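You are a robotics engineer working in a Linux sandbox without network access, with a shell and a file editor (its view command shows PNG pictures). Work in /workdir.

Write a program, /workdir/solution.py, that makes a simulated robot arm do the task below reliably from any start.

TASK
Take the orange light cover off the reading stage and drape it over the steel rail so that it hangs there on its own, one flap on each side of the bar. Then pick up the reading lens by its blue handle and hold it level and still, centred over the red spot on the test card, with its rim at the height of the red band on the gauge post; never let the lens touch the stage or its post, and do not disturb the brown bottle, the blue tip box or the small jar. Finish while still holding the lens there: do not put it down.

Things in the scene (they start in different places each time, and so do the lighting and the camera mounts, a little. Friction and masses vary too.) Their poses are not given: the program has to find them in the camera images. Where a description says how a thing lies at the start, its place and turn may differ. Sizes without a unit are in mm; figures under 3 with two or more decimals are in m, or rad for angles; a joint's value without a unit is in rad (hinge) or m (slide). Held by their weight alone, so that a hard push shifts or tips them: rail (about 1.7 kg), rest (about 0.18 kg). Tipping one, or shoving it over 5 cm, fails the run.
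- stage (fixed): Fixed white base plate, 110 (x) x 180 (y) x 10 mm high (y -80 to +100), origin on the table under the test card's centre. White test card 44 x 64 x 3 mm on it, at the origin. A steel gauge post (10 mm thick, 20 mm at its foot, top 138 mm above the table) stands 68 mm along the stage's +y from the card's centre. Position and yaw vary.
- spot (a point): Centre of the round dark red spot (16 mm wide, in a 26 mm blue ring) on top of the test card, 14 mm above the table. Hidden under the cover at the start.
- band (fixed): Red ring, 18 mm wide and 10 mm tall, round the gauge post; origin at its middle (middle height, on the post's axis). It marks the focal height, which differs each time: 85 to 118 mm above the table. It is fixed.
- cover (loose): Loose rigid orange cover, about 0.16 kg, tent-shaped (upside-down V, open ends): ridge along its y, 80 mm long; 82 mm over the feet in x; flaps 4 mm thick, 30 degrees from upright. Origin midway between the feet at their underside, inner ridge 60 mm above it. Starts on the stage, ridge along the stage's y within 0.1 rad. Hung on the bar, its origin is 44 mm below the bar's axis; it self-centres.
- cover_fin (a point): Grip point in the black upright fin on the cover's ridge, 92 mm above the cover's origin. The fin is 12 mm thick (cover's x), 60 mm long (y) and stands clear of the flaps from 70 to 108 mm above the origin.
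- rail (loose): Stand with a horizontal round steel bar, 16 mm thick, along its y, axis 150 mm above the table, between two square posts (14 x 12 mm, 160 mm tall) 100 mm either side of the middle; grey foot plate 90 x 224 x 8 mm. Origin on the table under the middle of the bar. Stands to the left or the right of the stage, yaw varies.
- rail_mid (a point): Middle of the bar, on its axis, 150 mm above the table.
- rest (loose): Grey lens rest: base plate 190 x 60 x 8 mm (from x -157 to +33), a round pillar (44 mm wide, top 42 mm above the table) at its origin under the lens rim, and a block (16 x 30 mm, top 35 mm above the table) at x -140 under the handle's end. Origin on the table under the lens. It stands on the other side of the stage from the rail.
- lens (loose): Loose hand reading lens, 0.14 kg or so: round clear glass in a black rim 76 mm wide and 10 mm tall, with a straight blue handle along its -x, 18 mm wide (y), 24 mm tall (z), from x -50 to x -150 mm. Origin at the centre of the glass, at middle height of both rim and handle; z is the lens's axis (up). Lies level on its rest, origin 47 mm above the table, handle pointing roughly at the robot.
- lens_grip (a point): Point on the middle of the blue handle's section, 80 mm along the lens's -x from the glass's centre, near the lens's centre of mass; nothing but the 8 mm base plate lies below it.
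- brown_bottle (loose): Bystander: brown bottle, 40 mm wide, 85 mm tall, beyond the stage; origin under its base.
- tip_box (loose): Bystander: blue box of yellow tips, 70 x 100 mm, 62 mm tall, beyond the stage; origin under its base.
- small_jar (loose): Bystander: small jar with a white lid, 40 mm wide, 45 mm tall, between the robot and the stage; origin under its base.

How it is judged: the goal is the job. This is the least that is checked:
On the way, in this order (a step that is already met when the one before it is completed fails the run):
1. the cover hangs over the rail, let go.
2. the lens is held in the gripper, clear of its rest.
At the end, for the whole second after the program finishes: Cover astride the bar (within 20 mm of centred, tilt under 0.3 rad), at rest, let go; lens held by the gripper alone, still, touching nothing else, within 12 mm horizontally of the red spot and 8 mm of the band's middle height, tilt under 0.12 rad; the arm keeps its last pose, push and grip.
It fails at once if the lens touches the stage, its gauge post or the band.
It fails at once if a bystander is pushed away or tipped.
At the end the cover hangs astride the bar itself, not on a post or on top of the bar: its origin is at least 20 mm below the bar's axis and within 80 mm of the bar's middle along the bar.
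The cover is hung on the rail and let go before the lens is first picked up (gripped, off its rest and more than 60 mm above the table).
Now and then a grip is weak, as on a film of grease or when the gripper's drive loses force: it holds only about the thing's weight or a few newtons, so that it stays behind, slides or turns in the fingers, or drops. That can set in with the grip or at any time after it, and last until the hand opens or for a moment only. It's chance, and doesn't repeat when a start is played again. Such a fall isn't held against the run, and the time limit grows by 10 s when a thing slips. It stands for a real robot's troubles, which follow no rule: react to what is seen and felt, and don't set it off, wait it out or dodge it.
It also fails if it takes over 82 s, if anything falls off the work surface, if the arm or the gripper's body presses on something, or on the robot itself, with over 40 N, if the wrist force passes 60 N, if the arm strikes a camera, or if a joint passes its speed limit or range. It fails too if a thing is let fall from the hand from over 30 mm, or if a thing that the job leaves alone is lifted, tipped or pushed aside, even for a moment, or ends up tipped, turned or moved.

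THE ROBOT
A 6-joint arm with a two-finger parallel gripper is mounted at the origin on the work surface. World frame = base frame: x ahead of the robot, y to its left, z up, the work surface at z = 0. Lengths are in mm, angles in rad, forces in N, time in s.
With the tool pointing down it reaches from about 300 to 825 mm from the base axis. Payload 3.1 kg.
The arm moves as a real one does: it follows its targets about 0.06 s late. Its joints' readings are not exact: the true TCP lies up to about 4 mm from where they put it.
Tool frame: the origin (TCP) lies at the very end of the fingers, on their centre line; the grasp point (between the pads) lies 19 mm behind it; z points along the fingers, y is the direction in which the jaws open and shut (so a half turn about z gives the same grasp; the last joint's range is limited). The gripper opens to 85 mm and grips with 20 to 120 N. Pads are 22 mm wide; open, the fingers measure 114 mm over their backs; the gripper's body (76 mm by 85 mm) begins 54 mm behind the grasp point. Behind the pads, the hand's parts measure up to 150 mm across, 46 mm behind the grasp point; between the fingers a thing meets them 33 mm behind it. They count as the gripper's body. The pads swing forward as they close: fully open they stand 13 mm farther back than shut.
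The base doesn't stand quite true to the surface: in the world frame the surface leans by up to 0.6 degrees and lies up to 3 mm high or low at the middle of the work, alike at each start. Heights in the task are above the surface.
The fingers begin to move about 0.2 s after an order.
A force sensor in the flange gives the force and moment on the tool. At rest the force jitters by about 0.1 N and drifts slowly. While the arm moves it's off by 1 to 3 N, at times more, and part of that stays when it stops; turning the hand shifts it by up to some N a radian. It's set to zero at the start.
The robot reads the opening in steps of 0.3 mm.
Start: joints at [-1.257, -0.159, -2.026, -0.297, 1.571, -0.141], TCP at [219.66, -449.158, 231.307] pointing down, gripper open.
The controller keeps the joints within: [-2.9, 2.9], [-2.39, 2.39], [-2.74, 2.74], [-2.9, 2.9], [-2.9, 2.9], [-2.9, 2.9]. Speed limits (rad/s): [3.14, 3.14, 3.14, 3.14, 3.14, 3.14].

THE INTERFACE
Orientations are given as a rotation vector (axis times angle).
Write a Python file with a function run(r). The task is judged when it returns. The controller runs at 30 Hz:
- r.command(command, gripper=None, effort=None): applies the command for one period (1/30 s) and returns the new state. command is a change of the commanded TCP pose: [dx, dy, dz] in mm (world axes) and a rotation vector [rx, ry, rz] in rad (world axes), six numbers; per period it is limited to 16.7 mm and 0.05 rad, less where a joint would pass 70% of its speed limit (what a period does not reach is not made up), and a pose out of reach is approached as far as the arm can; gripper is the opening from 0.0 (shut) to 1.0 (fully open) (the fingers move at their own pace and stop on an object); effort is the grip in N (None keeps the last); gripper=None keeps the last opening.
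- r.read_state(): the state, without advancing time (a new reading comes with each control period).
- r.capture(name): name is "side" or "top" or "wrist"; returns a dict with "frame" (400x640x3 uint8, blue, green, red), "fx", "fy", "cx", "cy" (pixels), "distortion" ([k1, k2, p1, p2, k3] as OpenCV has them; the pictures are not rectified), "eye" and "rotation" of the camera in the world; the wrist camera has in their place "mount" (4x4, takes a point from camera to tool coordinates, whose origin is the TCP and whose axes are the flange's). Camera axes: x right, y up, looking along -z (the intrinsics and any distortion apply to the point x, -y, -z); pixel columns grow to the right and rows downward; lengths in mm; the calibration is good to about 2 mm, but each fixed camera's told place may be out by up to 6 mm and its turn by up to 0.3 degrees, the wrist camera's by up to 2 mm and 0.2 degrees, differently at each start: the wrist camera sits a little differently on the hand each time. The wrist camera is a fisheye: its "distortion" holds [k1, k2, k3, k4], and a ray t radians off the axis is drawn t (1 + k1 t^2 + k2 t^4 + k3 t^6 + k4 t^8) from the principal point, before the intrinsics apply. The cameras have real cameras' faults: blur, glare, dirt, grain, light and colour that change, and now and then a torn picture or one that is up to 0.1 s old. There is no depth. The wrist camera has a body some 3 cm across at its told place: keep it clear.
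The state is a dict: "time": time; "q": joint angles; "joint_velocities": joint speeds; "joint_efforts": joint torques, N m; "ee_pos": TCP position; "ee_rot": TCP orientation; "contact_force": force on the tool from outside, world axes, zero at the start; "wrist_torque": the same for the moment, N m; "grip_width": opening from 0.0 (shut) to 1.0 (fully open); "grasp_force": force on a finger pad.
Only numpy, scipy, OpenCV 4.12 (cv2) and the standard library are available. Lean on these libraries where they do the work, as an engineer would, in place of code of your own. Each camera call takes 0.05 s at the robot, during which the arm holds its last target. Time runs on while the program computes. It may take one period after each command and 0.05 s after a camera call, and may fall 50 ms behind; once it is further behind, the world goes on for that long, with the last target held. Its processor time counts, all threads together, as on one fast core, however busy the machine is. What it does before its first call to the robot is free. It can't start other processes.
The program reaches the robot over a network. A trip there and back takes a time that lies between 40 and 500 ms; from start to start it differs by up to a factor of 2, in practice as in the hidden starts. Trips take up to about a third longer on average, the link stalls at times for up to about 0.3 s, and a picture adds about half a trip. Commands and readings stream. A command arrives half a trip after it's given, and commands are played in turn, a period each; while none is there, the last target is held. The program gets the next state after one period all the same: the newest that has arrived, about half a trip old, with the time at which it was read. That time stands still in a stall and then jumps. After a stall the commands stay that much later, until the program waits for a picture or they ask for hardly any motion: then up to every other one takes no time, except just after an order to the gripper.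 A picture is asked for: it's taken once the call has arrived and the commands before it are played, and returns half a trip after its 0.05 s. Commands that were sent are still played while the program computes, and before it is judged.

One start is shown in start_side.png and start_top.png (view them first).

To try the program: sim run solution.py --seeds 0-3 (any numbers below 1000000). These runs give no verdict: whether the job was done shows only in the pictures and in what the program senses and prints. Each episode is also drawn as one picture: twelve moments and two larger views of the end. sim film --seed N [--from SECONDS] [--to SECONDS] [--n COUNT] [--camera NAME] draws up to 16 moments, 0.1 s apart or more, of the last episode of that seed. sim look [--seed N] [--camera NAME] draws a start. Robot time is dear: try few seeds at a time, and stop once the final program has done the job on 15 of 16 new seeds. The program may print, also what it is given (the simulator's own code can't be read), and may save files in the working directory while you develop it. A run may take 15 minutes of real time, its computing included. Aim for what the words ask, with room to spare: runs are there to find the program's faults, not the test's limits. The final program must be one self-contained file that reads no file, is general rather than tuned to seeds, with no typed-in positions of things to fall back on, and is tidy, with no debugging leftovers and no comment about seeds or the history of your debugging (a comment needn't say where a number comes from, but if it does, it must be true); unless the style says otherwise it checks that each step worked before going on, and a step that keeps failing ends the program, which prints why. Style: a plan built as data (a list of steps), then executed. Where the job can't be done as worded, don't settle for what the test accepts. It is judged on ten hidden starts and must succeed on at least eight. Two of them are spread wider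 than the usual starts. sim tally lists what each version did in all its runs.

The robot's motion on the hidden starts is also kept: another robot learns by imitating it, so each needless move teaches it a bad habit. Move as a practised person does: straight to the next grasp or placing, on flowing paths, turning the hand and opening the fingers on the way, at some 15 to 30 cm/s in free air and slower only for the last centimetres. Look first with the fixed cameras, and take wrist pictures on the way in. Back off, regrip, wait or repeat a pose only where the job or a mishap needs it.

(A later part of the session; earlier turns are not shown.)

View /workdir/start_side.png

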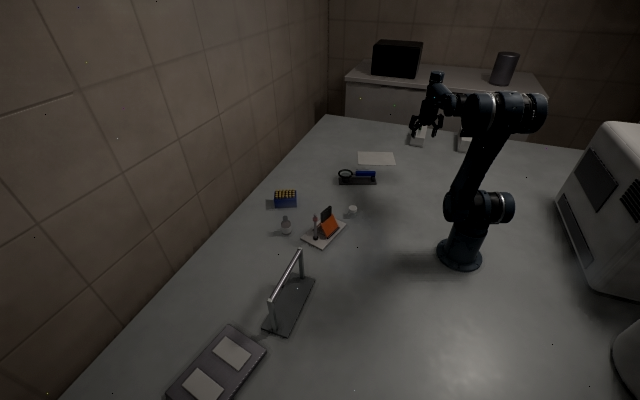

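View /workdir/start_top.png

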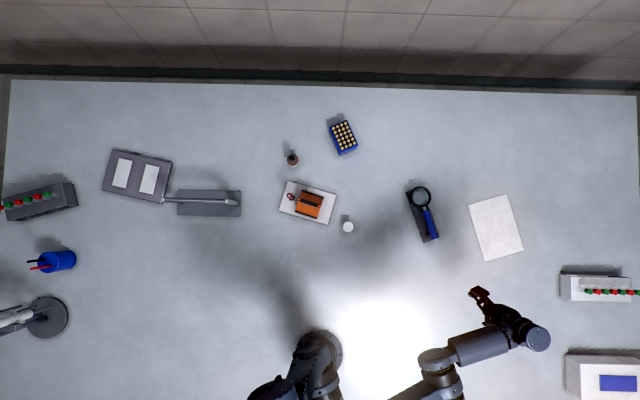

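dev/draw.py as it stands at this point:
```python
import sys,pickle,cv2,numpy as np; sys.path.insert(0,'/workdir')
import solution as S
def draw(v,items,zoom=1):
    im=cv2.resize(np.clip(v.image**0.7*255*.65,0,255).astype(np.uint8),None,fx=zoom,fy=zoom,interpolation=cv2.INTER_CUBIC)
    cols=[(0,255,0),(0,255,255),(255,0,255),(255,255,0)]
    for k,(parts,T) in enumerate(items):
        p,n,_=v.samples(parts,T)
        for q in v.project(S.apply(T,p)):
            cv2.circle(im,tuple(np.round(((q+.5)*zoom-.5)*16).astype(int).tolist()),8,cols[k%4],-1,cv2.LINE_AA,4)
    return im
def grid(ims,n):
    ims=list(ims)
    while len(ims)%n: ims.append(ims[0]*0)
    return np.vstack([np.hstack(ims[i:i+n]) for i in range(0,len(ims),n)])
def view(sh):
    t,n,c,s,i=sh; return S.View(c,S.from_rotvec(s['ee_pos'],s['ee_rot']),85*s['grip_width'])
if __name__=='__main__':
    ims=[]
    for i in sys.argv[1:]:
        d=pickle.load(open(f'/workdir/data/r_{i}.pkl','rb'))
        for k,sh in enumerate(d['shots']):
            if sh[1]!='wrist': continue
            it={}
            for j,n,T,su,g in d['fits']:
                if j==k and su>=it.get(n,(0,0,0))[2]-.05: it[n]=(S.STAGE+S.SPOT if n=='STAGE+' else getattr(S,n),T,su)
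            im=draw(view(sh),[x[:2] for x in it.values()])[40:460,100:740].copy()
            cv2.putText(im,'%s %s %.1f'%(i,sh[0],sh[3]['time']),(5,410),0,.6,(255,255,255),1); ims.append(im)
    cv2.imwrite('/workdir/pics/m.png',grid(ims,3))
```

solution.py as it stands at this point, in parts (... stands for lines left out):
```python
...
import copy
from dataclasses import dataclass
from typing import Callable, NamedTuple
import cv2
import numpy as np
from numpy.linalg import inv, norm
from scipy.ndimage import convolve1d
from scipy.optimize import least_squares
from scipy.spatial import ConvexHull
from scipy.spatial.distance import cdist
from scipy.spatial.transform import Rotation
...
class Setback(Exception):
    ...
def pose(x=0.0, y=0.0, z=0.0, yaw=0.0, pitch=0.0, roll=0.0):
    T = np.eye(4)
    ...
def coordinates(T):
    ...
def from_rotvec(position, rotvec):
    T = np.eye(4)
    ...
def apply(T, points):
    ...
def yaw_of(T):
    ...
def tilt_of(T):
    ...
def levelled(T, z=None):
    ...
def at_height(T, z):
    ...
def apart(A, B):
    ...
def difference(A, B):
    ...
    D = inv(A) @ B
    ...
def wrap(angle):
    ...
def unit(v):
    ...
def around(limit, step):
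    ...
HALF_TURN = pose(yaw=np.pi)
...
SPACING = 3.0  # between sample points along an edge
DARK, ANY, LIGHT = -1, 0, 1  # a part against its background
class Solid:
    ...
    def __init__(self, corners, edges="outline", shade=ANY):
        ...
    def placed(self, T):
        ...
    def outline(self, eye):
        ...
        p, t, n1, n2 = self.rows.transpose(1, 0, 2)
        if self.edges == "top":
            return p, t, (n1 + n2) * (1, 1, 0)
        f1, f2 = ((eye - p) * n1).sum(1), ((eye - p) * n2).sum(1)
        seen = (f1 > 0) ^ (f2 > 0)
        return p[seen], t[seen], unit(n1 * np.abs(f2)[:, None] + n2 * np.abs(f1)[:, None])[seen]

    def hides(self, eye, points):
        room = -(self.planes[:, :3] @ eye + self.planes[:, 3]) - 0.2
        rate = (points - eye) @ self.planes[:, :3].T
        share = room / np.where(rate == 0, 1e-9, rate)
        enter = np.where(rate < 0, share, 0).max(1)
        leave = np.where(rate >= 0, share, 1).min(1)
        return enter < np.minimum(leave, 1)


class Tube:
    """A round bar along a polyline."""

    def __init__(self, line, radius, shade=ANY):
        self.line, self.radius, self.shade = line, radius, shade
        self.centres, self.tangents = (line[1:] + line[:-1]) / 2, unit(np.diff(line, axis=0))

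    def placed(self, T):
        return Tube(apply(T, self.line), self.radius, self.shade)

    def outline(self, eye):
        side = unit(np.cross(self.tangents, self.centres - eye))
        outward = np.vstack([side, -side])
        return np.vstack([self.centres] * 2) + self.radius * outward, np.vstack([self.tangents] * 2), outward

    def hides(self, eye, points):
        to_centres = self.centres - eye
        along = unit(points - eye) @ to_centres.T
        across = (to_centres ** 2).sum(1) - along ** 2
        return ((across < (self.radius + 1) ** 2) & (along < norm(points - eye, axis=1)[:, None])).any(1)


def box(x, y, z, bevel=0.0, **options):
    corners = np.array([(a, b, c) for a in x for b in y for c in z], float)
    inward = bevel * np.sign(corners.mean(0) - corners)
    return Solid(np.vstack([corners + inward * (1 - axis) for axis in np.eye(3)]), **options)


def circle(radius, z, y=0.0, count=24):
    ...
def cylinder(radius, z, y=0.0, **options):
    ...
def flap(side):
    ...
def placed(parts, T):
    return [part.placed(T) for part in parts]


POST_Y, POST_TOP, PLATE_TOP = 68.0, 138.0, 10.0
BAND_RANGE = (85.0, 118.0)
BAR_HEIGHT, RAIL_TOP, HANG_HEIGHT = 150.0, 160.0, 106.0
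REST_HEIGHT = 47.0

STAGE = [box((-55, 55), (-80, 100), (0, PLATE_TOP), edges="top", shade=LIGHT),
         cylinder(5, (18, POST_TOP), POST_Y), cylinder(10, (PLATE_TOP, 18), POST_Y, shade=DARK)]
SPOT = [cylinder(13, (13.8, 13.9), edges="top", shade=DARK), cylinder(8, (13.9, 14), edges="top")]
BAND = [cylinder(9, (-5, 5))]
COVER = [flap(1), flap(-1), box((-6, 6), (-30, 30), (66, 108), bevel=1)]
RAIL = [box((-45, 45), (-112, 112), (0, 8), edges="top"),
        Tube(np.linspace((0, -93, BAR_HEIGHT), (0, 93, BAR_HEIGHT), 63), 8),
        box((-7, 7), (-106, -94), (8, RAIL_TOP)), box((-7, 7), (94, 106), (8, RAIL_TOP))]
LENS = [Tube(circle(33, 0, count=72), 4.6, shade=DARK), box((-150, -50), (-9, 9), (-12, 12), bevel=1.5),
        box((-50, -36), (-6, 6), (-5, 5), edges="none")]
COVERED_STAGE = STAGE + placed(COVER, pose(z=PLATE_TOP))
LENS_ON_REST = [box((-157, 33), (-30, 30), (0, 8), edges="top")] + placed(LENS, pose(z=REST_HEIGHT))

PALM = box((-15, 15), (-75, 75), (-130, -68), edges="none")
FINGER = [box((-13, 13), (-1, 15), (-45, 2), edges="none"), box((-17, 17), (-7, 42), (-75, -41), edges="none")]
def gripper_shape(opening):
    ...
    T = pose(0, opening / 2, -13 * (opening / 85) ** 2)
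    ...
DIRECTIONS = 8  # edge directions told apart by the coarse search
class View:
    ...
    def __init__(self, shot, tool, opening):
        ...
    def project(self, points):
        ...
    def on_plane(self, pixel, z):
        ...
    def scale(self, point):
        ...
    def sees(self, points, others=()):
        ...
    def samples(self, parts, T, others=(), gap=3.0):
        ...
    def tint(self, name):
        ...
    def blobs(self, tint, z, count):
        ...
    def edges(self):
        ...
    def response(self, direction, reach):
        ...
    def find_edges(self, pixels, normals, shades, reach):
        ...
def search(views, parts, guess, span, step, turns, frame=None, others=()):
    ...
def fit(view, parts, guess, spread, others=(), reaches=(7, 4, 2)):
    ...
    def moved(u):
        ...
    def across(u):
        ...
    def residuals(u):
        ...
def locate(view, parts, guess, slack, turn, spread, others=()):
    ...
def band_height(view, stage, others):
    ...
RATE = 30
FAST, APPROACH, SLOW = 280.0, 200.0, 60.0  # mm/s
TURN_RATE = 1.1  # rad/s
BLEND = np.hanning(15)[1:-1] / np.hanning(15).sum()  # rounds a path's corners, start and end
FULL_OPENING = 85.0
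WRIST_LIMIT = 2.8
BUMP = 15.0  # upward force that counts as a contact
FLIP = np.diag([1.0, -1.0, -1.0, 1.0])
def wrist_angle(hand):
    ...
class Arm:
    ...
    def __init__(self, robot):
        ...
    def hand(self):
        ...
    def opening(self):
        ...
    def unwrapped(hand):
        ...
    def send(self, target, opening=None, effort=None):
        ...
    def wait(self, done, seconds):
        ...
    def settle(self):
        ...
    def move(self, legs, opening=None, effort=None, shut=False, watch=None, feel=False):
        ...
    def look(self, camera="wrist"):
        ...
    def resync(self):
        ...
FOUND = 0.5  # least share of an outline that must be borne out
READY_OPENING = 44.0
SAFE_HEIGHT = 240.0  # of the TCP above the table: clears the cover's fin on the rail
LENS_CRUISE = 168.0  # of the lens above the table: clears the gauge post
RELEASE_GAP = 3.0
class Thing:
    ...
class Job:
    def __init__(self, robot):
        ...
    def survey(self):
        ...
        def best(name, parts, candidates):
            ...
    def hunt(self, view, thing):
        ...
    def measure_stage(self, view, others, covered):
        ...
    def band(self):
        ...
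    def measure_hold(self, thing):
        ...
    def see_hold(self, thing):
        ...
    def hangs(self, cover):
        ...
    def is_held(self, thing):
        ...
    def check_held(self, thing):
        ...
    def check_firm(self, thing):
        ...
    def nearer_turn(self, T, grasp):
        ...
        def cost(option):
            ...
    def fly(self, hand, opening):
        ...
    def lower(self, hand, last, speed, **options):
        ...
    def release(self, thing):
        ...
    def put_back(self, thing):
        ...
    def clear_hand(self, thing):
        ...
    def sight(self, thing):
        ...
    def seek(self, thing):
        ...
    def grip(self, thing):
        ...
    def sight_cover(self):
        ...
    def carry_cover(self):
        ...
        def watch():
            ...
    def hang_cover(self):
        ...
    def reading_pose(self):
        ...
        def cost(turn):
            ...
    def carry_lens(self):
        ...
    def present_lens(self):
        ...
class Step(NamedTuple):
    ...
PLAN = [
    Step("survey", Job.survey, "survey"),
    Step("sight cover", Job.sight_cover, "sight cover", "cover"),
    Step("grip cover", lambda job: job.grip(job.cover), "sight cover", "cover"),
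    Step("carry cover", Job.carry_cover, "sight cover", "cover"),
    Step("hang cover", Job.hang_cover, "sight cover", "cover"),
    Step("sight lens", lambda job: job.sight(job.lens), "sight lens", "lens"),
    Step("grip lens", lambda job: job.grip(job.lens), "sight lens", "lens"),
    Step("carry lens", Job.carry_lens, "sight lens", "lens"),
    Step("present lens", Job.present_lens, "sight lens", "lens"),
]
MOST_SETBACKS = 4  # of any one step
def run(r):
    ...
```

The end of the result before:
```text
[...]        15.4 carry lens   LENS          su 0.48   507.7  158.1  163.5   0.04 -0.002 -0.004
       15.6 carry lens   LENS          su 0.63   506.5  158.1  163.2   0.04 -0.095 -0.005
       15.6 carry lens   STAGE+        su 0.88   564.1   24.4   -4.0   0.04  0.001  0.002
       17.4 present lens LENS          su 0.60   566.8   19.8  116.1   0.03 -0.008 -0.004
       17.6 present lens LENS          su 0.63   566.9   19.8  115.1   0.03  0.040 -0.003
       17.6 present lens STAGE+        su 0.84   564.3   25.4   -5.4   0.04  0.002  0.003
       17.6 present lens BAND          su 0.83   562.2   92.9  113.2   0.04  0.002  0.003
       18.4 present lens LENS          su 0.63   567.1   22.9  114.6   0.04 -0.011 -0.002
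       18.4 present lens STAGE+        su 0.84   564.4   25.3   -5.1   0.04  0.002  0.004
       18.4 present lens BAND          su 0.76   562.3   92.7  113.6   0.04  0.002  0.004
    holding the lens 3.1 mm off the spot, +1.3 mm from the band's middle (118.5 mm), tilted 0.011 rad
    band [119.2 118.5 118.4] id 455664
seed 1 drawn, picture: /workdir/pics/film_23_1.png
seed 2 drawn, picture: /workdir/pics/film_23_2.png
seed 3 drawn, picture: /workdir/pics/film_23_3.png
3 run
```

```bash
cd /workdir; python3 dev/draw.py 426731 455664
```

View /workdir/pics/m.png

View /workdir/pics/film_23_2.png

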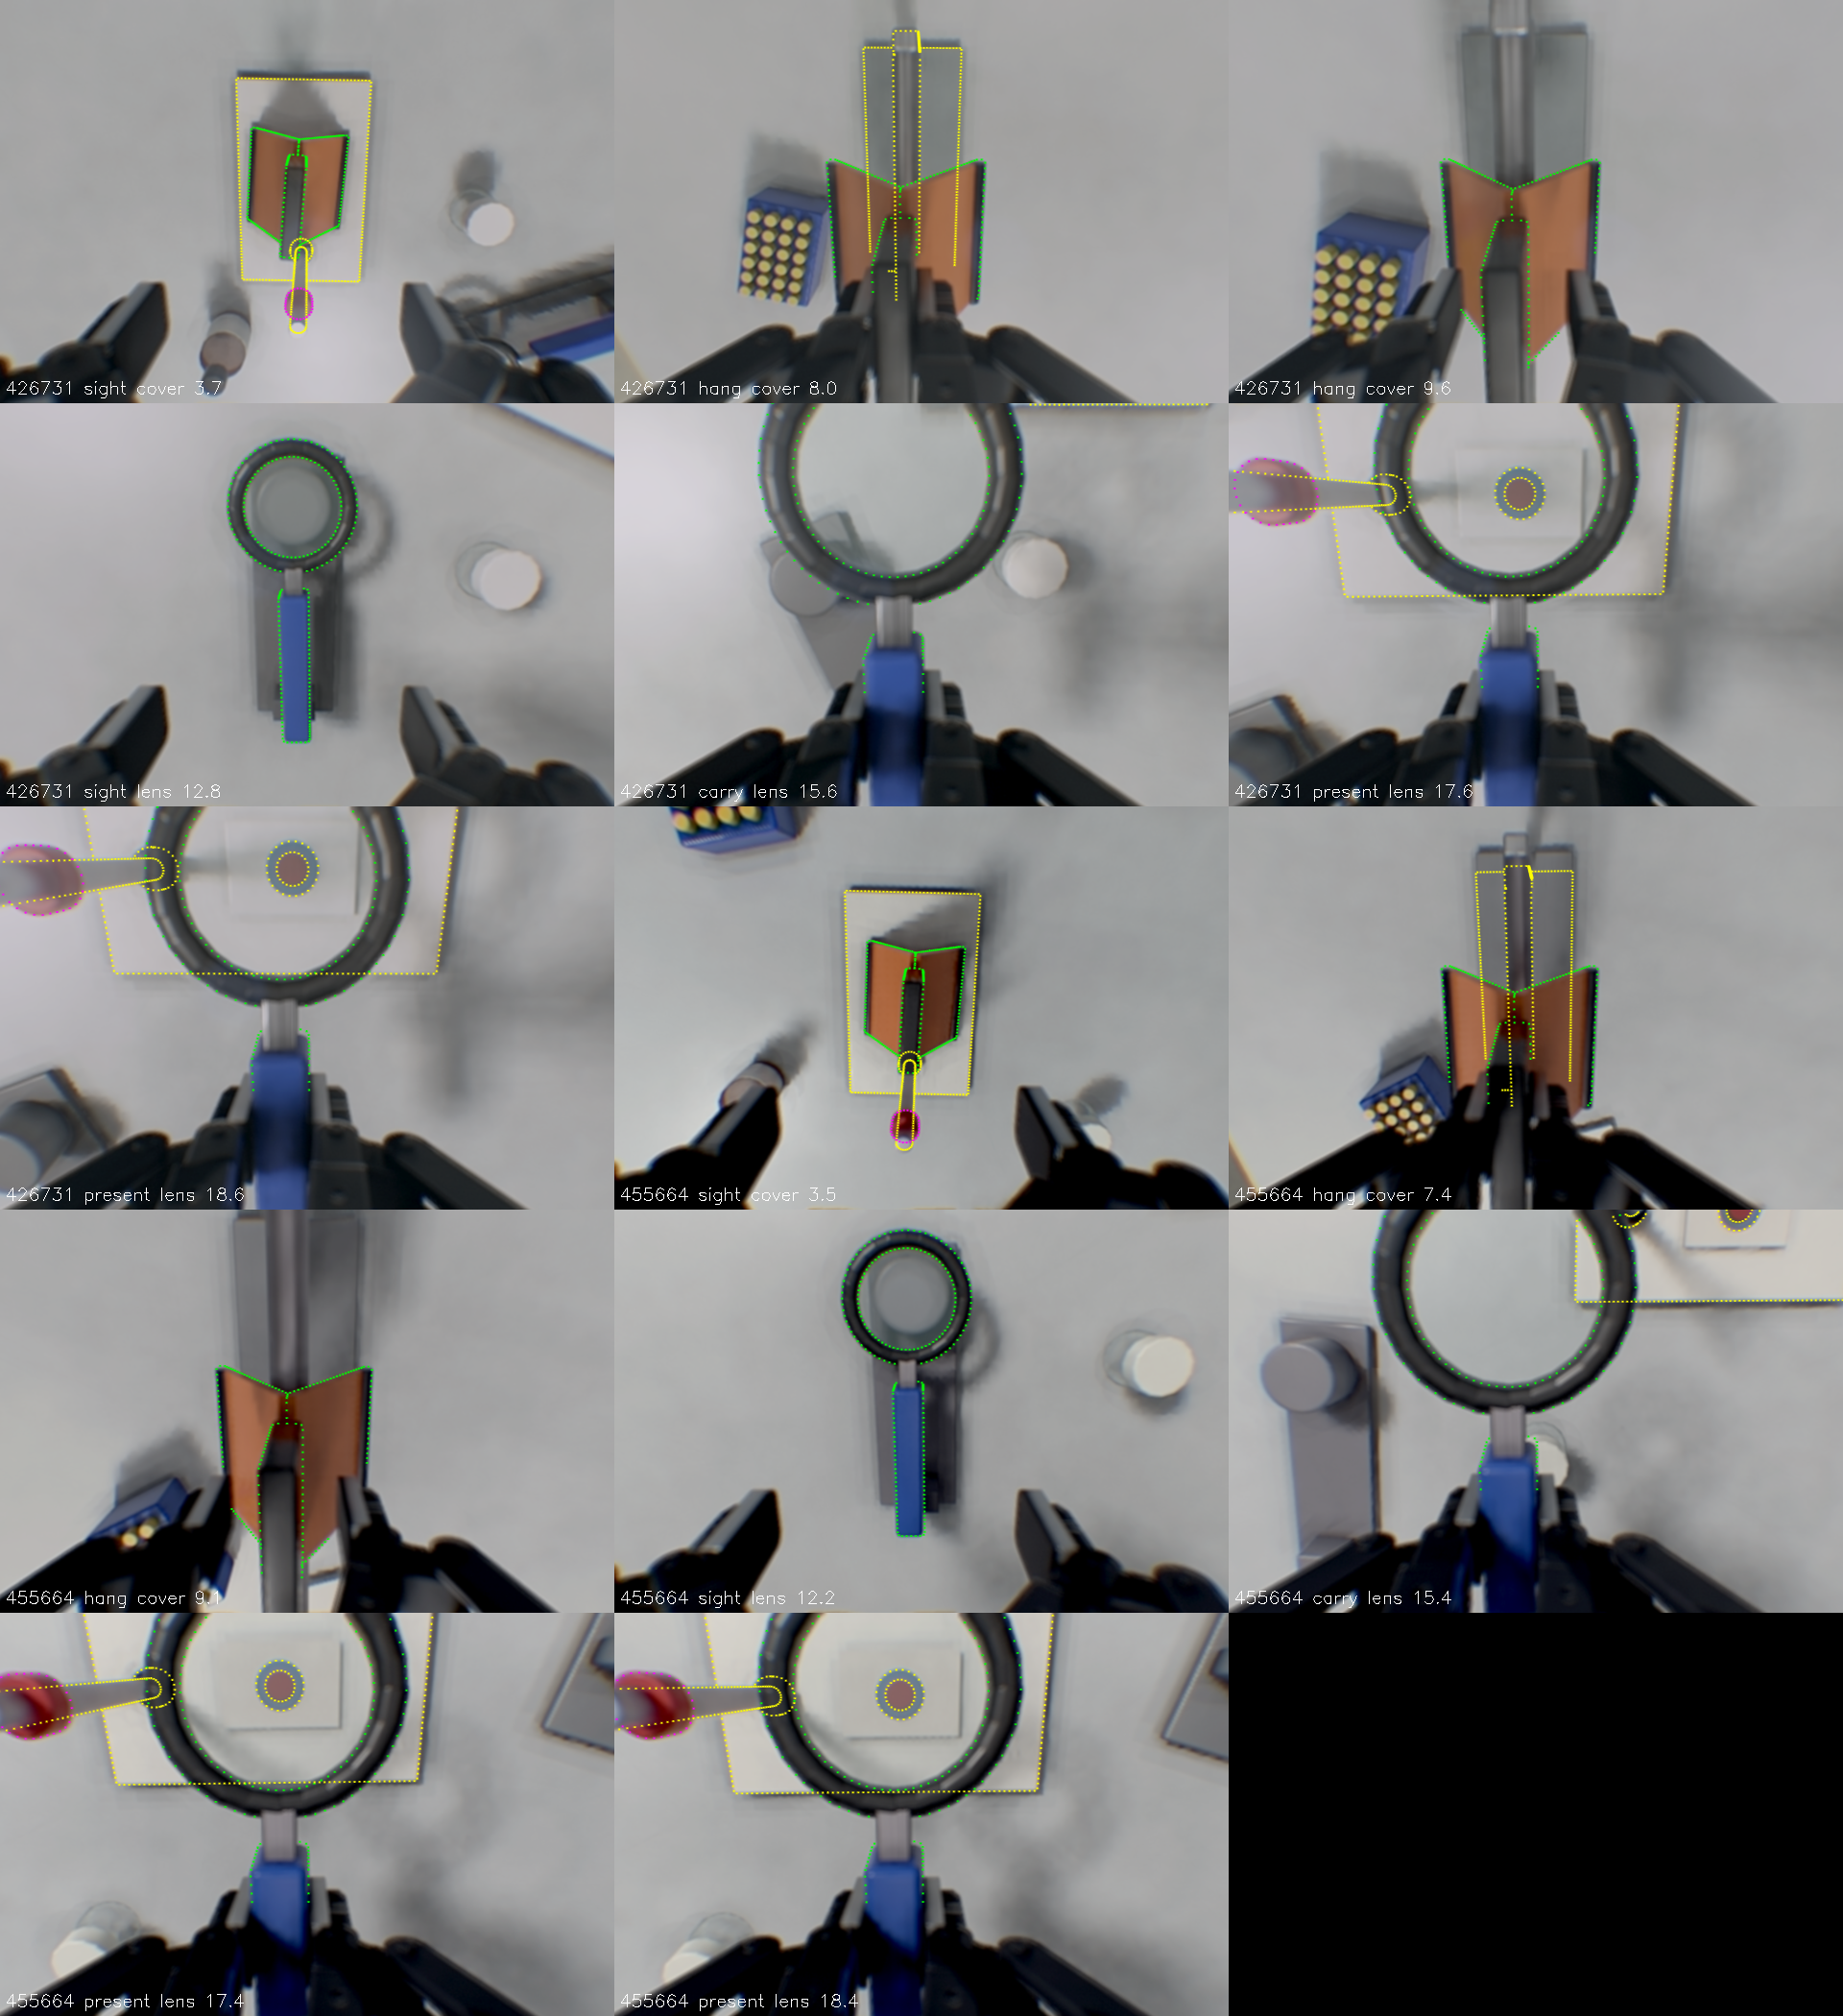

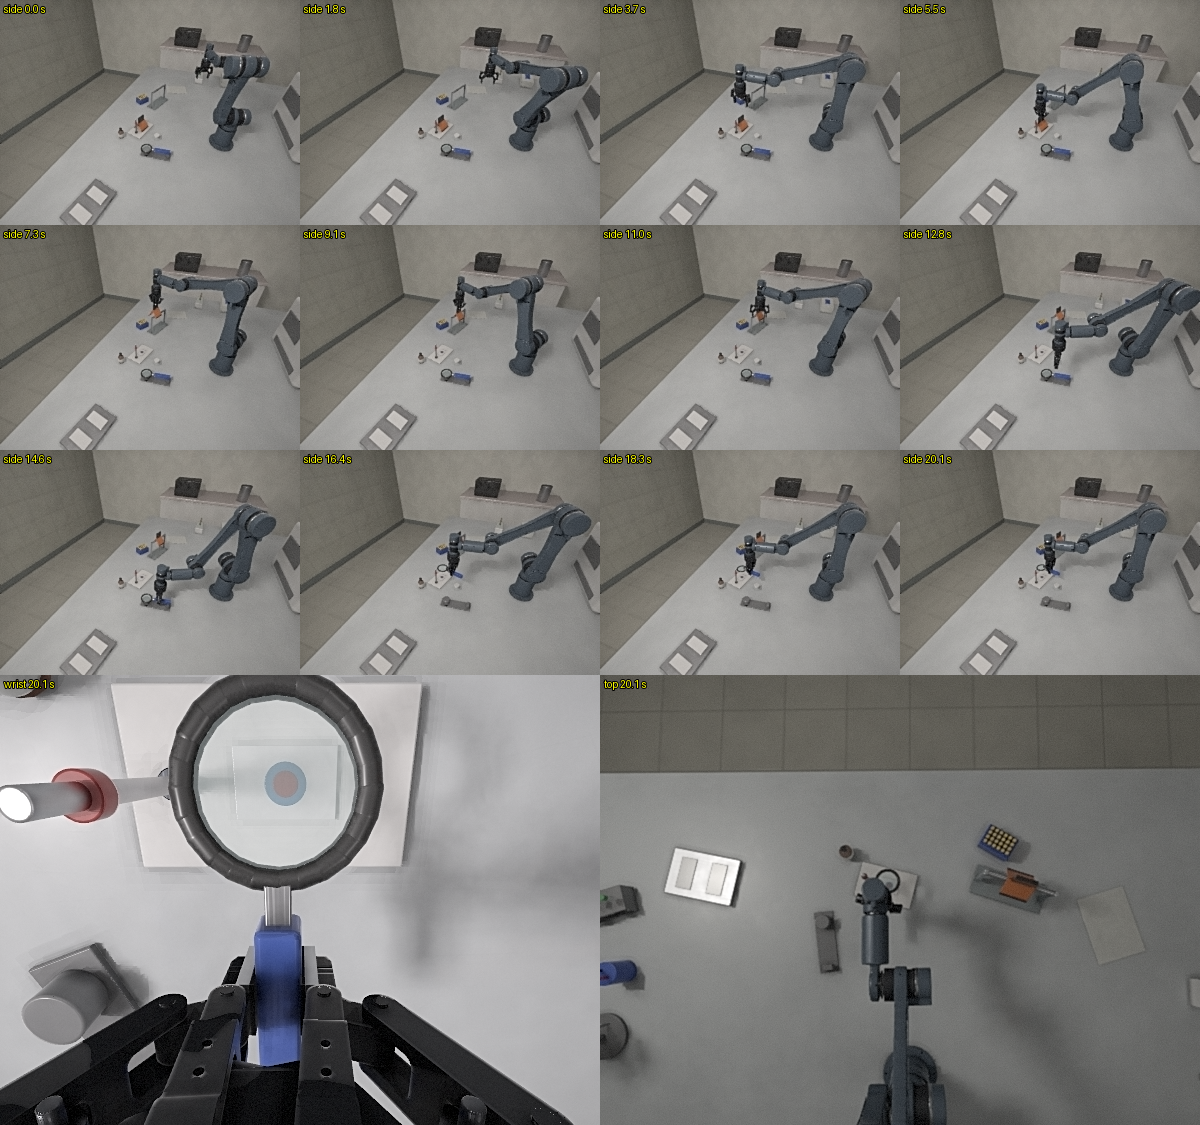

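```bash
cd /workdir; cat > dev/t3.py <<'E'
from draw import *
np.set_printoptions(suppress=True,linewidth=200,precision=2)
d=pickle.load(open('data/r_455664.pkl','rb'))
T=np.array([219.66,-449.158,231.307]); E=[]
for st,c,g,s in d['log']:
    T=T+c[:3]; E.append(s['ee_pos']-T)
for sh in d['shots'][2:]:
    i=sh[4]; print(sh[0],[ (E[j].round(1).tolist()) for j in (i-5,i-1,min(i+1,len(E)-1))], 'at shot',(sh[3]['ee_pos']-(d['log'][i-1][3]['ee_pos']-E[i-1])), 'holds',sum(np.abs(l[1]).max()<1e-6 for l in d['log'][i-12:i]))
import matplotlib; matplotlib.use('Agg')
E
python3 dev/t3.py 2>&1 | tail -12
cat > dev/t4.py <<'E'
from draw import *
import glob
np.set_printoptions(suppress=True,linewidth=200,precision=2)
out=[]
for f in sorted(glob.glob('data/r_*')):
    d=pickle.load(open(f,'rb')); k=len(d['shots'])-1; v=view(d['shots'][k])
    T=[x[2] for x in d['fits'] if x[1]=='LENS'][-1]
    # rectify the lens plane, polar
    a=np.linspace(-np.pi,np.pi,1440); r=np.linspace(24,42,220)
    P=np.stack([np.outer(r,np.cos(a)),np.outer(r,np.sin(a)),np.zeros((220,1440))],-1).reshape(-1,3)
    m=v.project(S.apply(T,P)).reshape(220,1440,2).astype(np.float32)
    im=np.clip(cv2.remap(v.image,m,None,cv2.INTER_LINEAR)**.7*170,0,255).astype(np.uint8)
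    for rr in (28,38): im[int((rr-24)/18*219),::4]=(0,255,0)
    im[:10,::72]=(0,0,255)
    out.append(im)
cv2.imwrite('pics/m.png',np.vstack(out))
cv2.imwrite('pics/m2.png',np.hstack([draw(v,[(S.LENS,T)],4)[880:1700,1300:1900],draw(view(d['shots'][3]),[],4)[250:1070,1350:1950]]))
E
python3 dev/t4.py
```

View /workdir/pics/m.png

View /workdir/pics/m2.png

```text
sight cover [[-4.4, 0.9, 1.6], [-1.1, 1.9, 1.0], [-0.3, 1.5, 0.4]] at shot [-0.62  1.62  0.56] holds 3
hang cover [[-3.8, -2.5, -2.8], [-1.9, -2.5, -1.1], [-0.5, -0.8, 0.1]] at shot [-1.11 -1.87 -0.33] holds 4
hang cover [[-0.2, -0.6, 0.4], [0.5, 0.3, 0.2], [0.6, 0.4, -0.1]] at shot [0.56 0.41 0.22] holds 12
sight lens [[-4.8, 0.5, -1.6], [-3.1, 2.1, -0.8], [-1.4, 1.4, 0.1]] at shot [-2.3   2.07 -0.33] holds 5
carry lens [[-2.0, -3.0, -4.6], [-1.0, -2.0, -2.5], [0.1, -0.8, -0.2]] at shot [-0.24 -1.43 -1.09] holds 7
present lens [[1.0, -1.8, 1.5], [0.6, -1.7, 0.9], [0.1, -0.4, 0.2]] at shot [ 0.33 -1.67  0.45] holds 6
present lens [[-0.4, 0.1, 0.1], [-0.1, 0.2, -0.1], [-0.1, 0.2, -0.1]] at shot [0.02 0.15 0.01] holds 4
Traceback (most recent call last):
  File "/workdir/dev/t3.py", line 9, in <module>
    import matplotlib; matplotlib.use('Agg')
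    ^^^^^^^^^^^^^^^^^
ModuleNotFoundError: No module named 'matplotlib'
```

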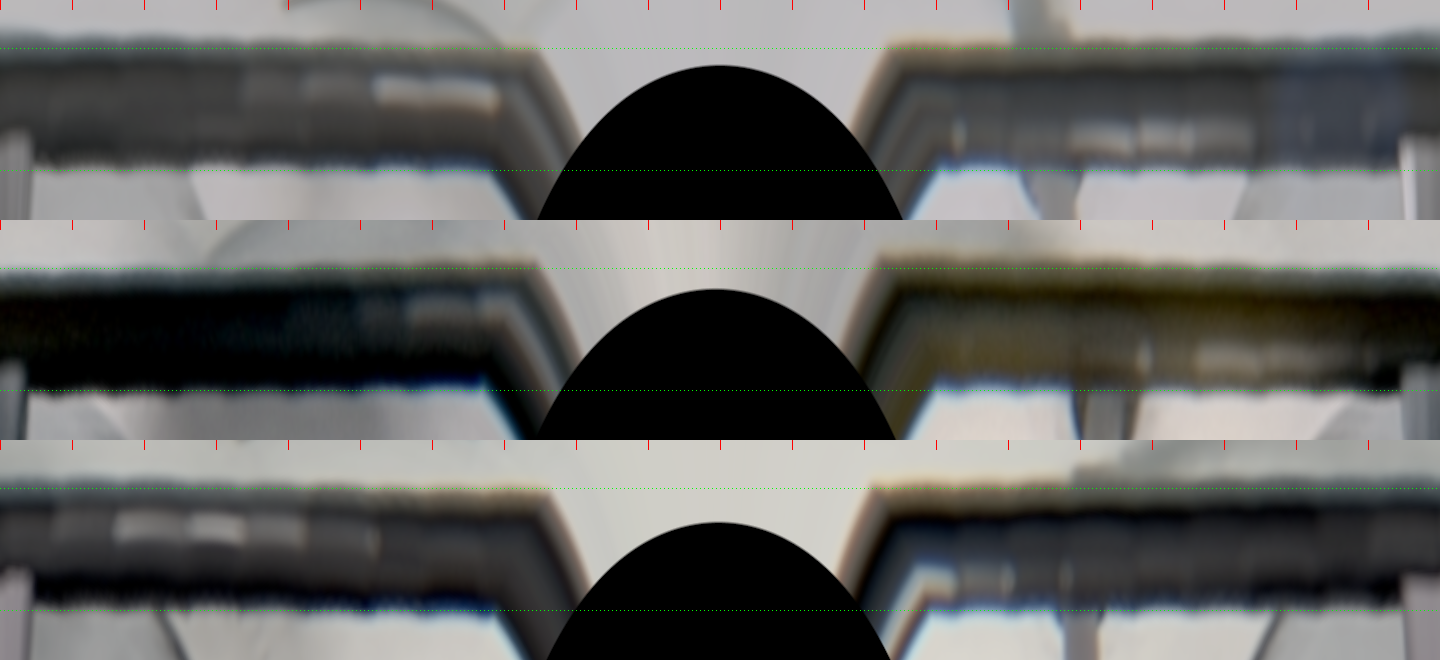

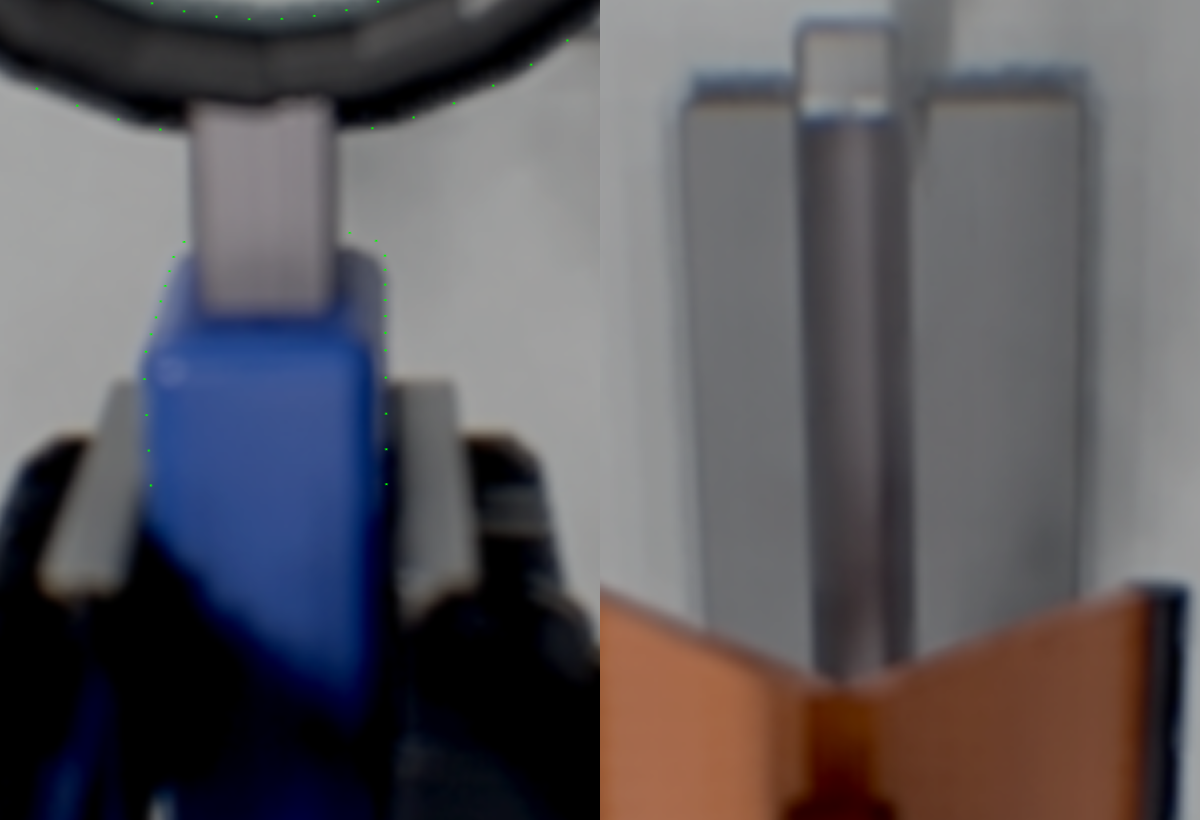

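```bash
cd /workdir; python3 - <<'E'
s=open('solution.py').read()
a=s.index("class Tube:"); b=s.index("    def hides(self, eye, points):\n        to_centres")
s=s[:a]+'''class Tube:
    """A round bar along a polyline. Of a ring about the origin, `outer` keeps only the outer edge."""

    def __init__(self, corners, radius, shade=ANY, outer=False):
        self.corners, self.radius, self.shade, self.outer = np.array(corners, float), radius, shade, outer
        line = np.vstack([np.linspace(a, b, round(norm(b - a) / SPACING), endpoint=False)
                          for a, b in zip(self.corners, self.corners[1:])] + [self.corners[-1]])
        self.centres, self.tangents = (line[1:] + line[:-1]) / 2, unit(np.diff(line, axis=0))

    def placed(self, T):
        other = copy.copy(self)
        other.centres, other.tangents = apply(T, self.centres), self.tangents @ T[:3, :3].T
        return other

    def outline(self, eye):
        side = unit(np.cross(self.tangents, self.centres - eye))
        centres, tangents = np.vstack([self.centres] * 2), np.vstack([self.tangents] * 2)
        outward = np.vstack([side, -side])
        keep = ((centres - centres.mean(0)) * outward).sum(1) > 0 if self.outer else slice(None)
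        return (centres + self.radius * outward)[keep], tangents[keep], outward[keep]

'''+s[b:]
s=s.replace("Tube(np.linspace((0, -93, BAR_HEIGHT), (0, 93, BAR_HEIGHT), 63), 8)","Tube([(0, -93, BAR_HEIGHT), (0, 93, BAR_HEIGHT)], 8)")
s=s.replace("Tube(circle(33, 0, count=72), 4.6, shade=DARK)","Tube(circle(33, 0), 5, shade=DARK, outer=True)")
open('solution.py','w').write(s)
E
cat > dev/t5.py <<'E'
from draw import *
import glob
np.set_printoptions(suppress=True,linewidth=200,precision=3)
out=[]
for f in sorted(glob.glob('data/r_*')):
    d=pickle.load(open(f,'rb'))
    for k,sh in enumerate(d['shots']):
        Ts=[x[2] for x in d['fits'] if x[1]=='LENS' and x[0]==k]
        if not Ts: continue
        v=view(sh); H=S.from_rotvec(sh[3]['ee_pos'],sh[3]['ee_rot'])@S.FLIP
        T,su=S.fit(v,S.LENS[:1],S.levelled(Ts[0]),(5,5,5,0,0,0),S.placed(S.LENS[1:],Ts[0]))
        print(sh[0],S.coordinates(T)[:3],S.coordinates(S.inv(H)@T),su)
        if k==len(d['shots'])-1:
            out.append(draw(v,[([S.box((-150,-50),(-9,9),(-12,12),bevel=1.76),S.box((-50,-36),(-5,5),(-5,5),edges='top'),S.LENS[0]],T)],5)[1100:1800,1650:2290])
cv2.imwrite('pics/m.png',np.hstack(out))
E
python3 dev/t5.py
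```

View /workdir/pics/m.png

```text
sight lens [454.851 265.454  41.961] [  65.053   -0.204 -100.241    0.009   -0.001   -0.003] 0.9513883
carry lens [494.78  193.118 158.279] [77.89  -0.369 20.553  0.004  0.003  0.008] 0.92853147
present lens [571.716  63.387 102.466] [77.858 -0.367 20.239  0.009  0.006  0.006] 0.97528976
present lens [568.018  64.666 100.559] [76.851 -0.333 20.358 -0.    -0.095  0.006] 0.97266084
sight lens [484.102 342.968  43.24 ] [  67.518    1.154 -101.896    0.036   -0.001   -0.002] 0.92067724
carry lens [481.518 249.708 161.311] [77.002  1.42  18.965  0.016  0.006  0.006] 0.9267367
present lens [516.917 103.304  97.529] [77.098  1.388 19.     0.019  0.018  0.005] 0.96645844
present lens [517.296 106.54   96.246] [77.193  1.399 19.047  0.02   0.026  0.004] 0.97908777
sight lens [450.901 294.894  42.278] [  73.336   -0.048 -103.233    0.011   -0.001   -0.001] 0.98062235
carry lens [507.8   158.065 162.687] [76.662  0.016 20.643  0.01   0.004  0.004] 0.95886475
present lens [567.115  19.85  115.664] [75.624  0.049 20.622  0.004 -0.088  0.002] 0.9587346
present lens [567.591  22.818 114.369] [76.072  0.045 20.504  0.006 -0.046  0.001] 0.98399496
```

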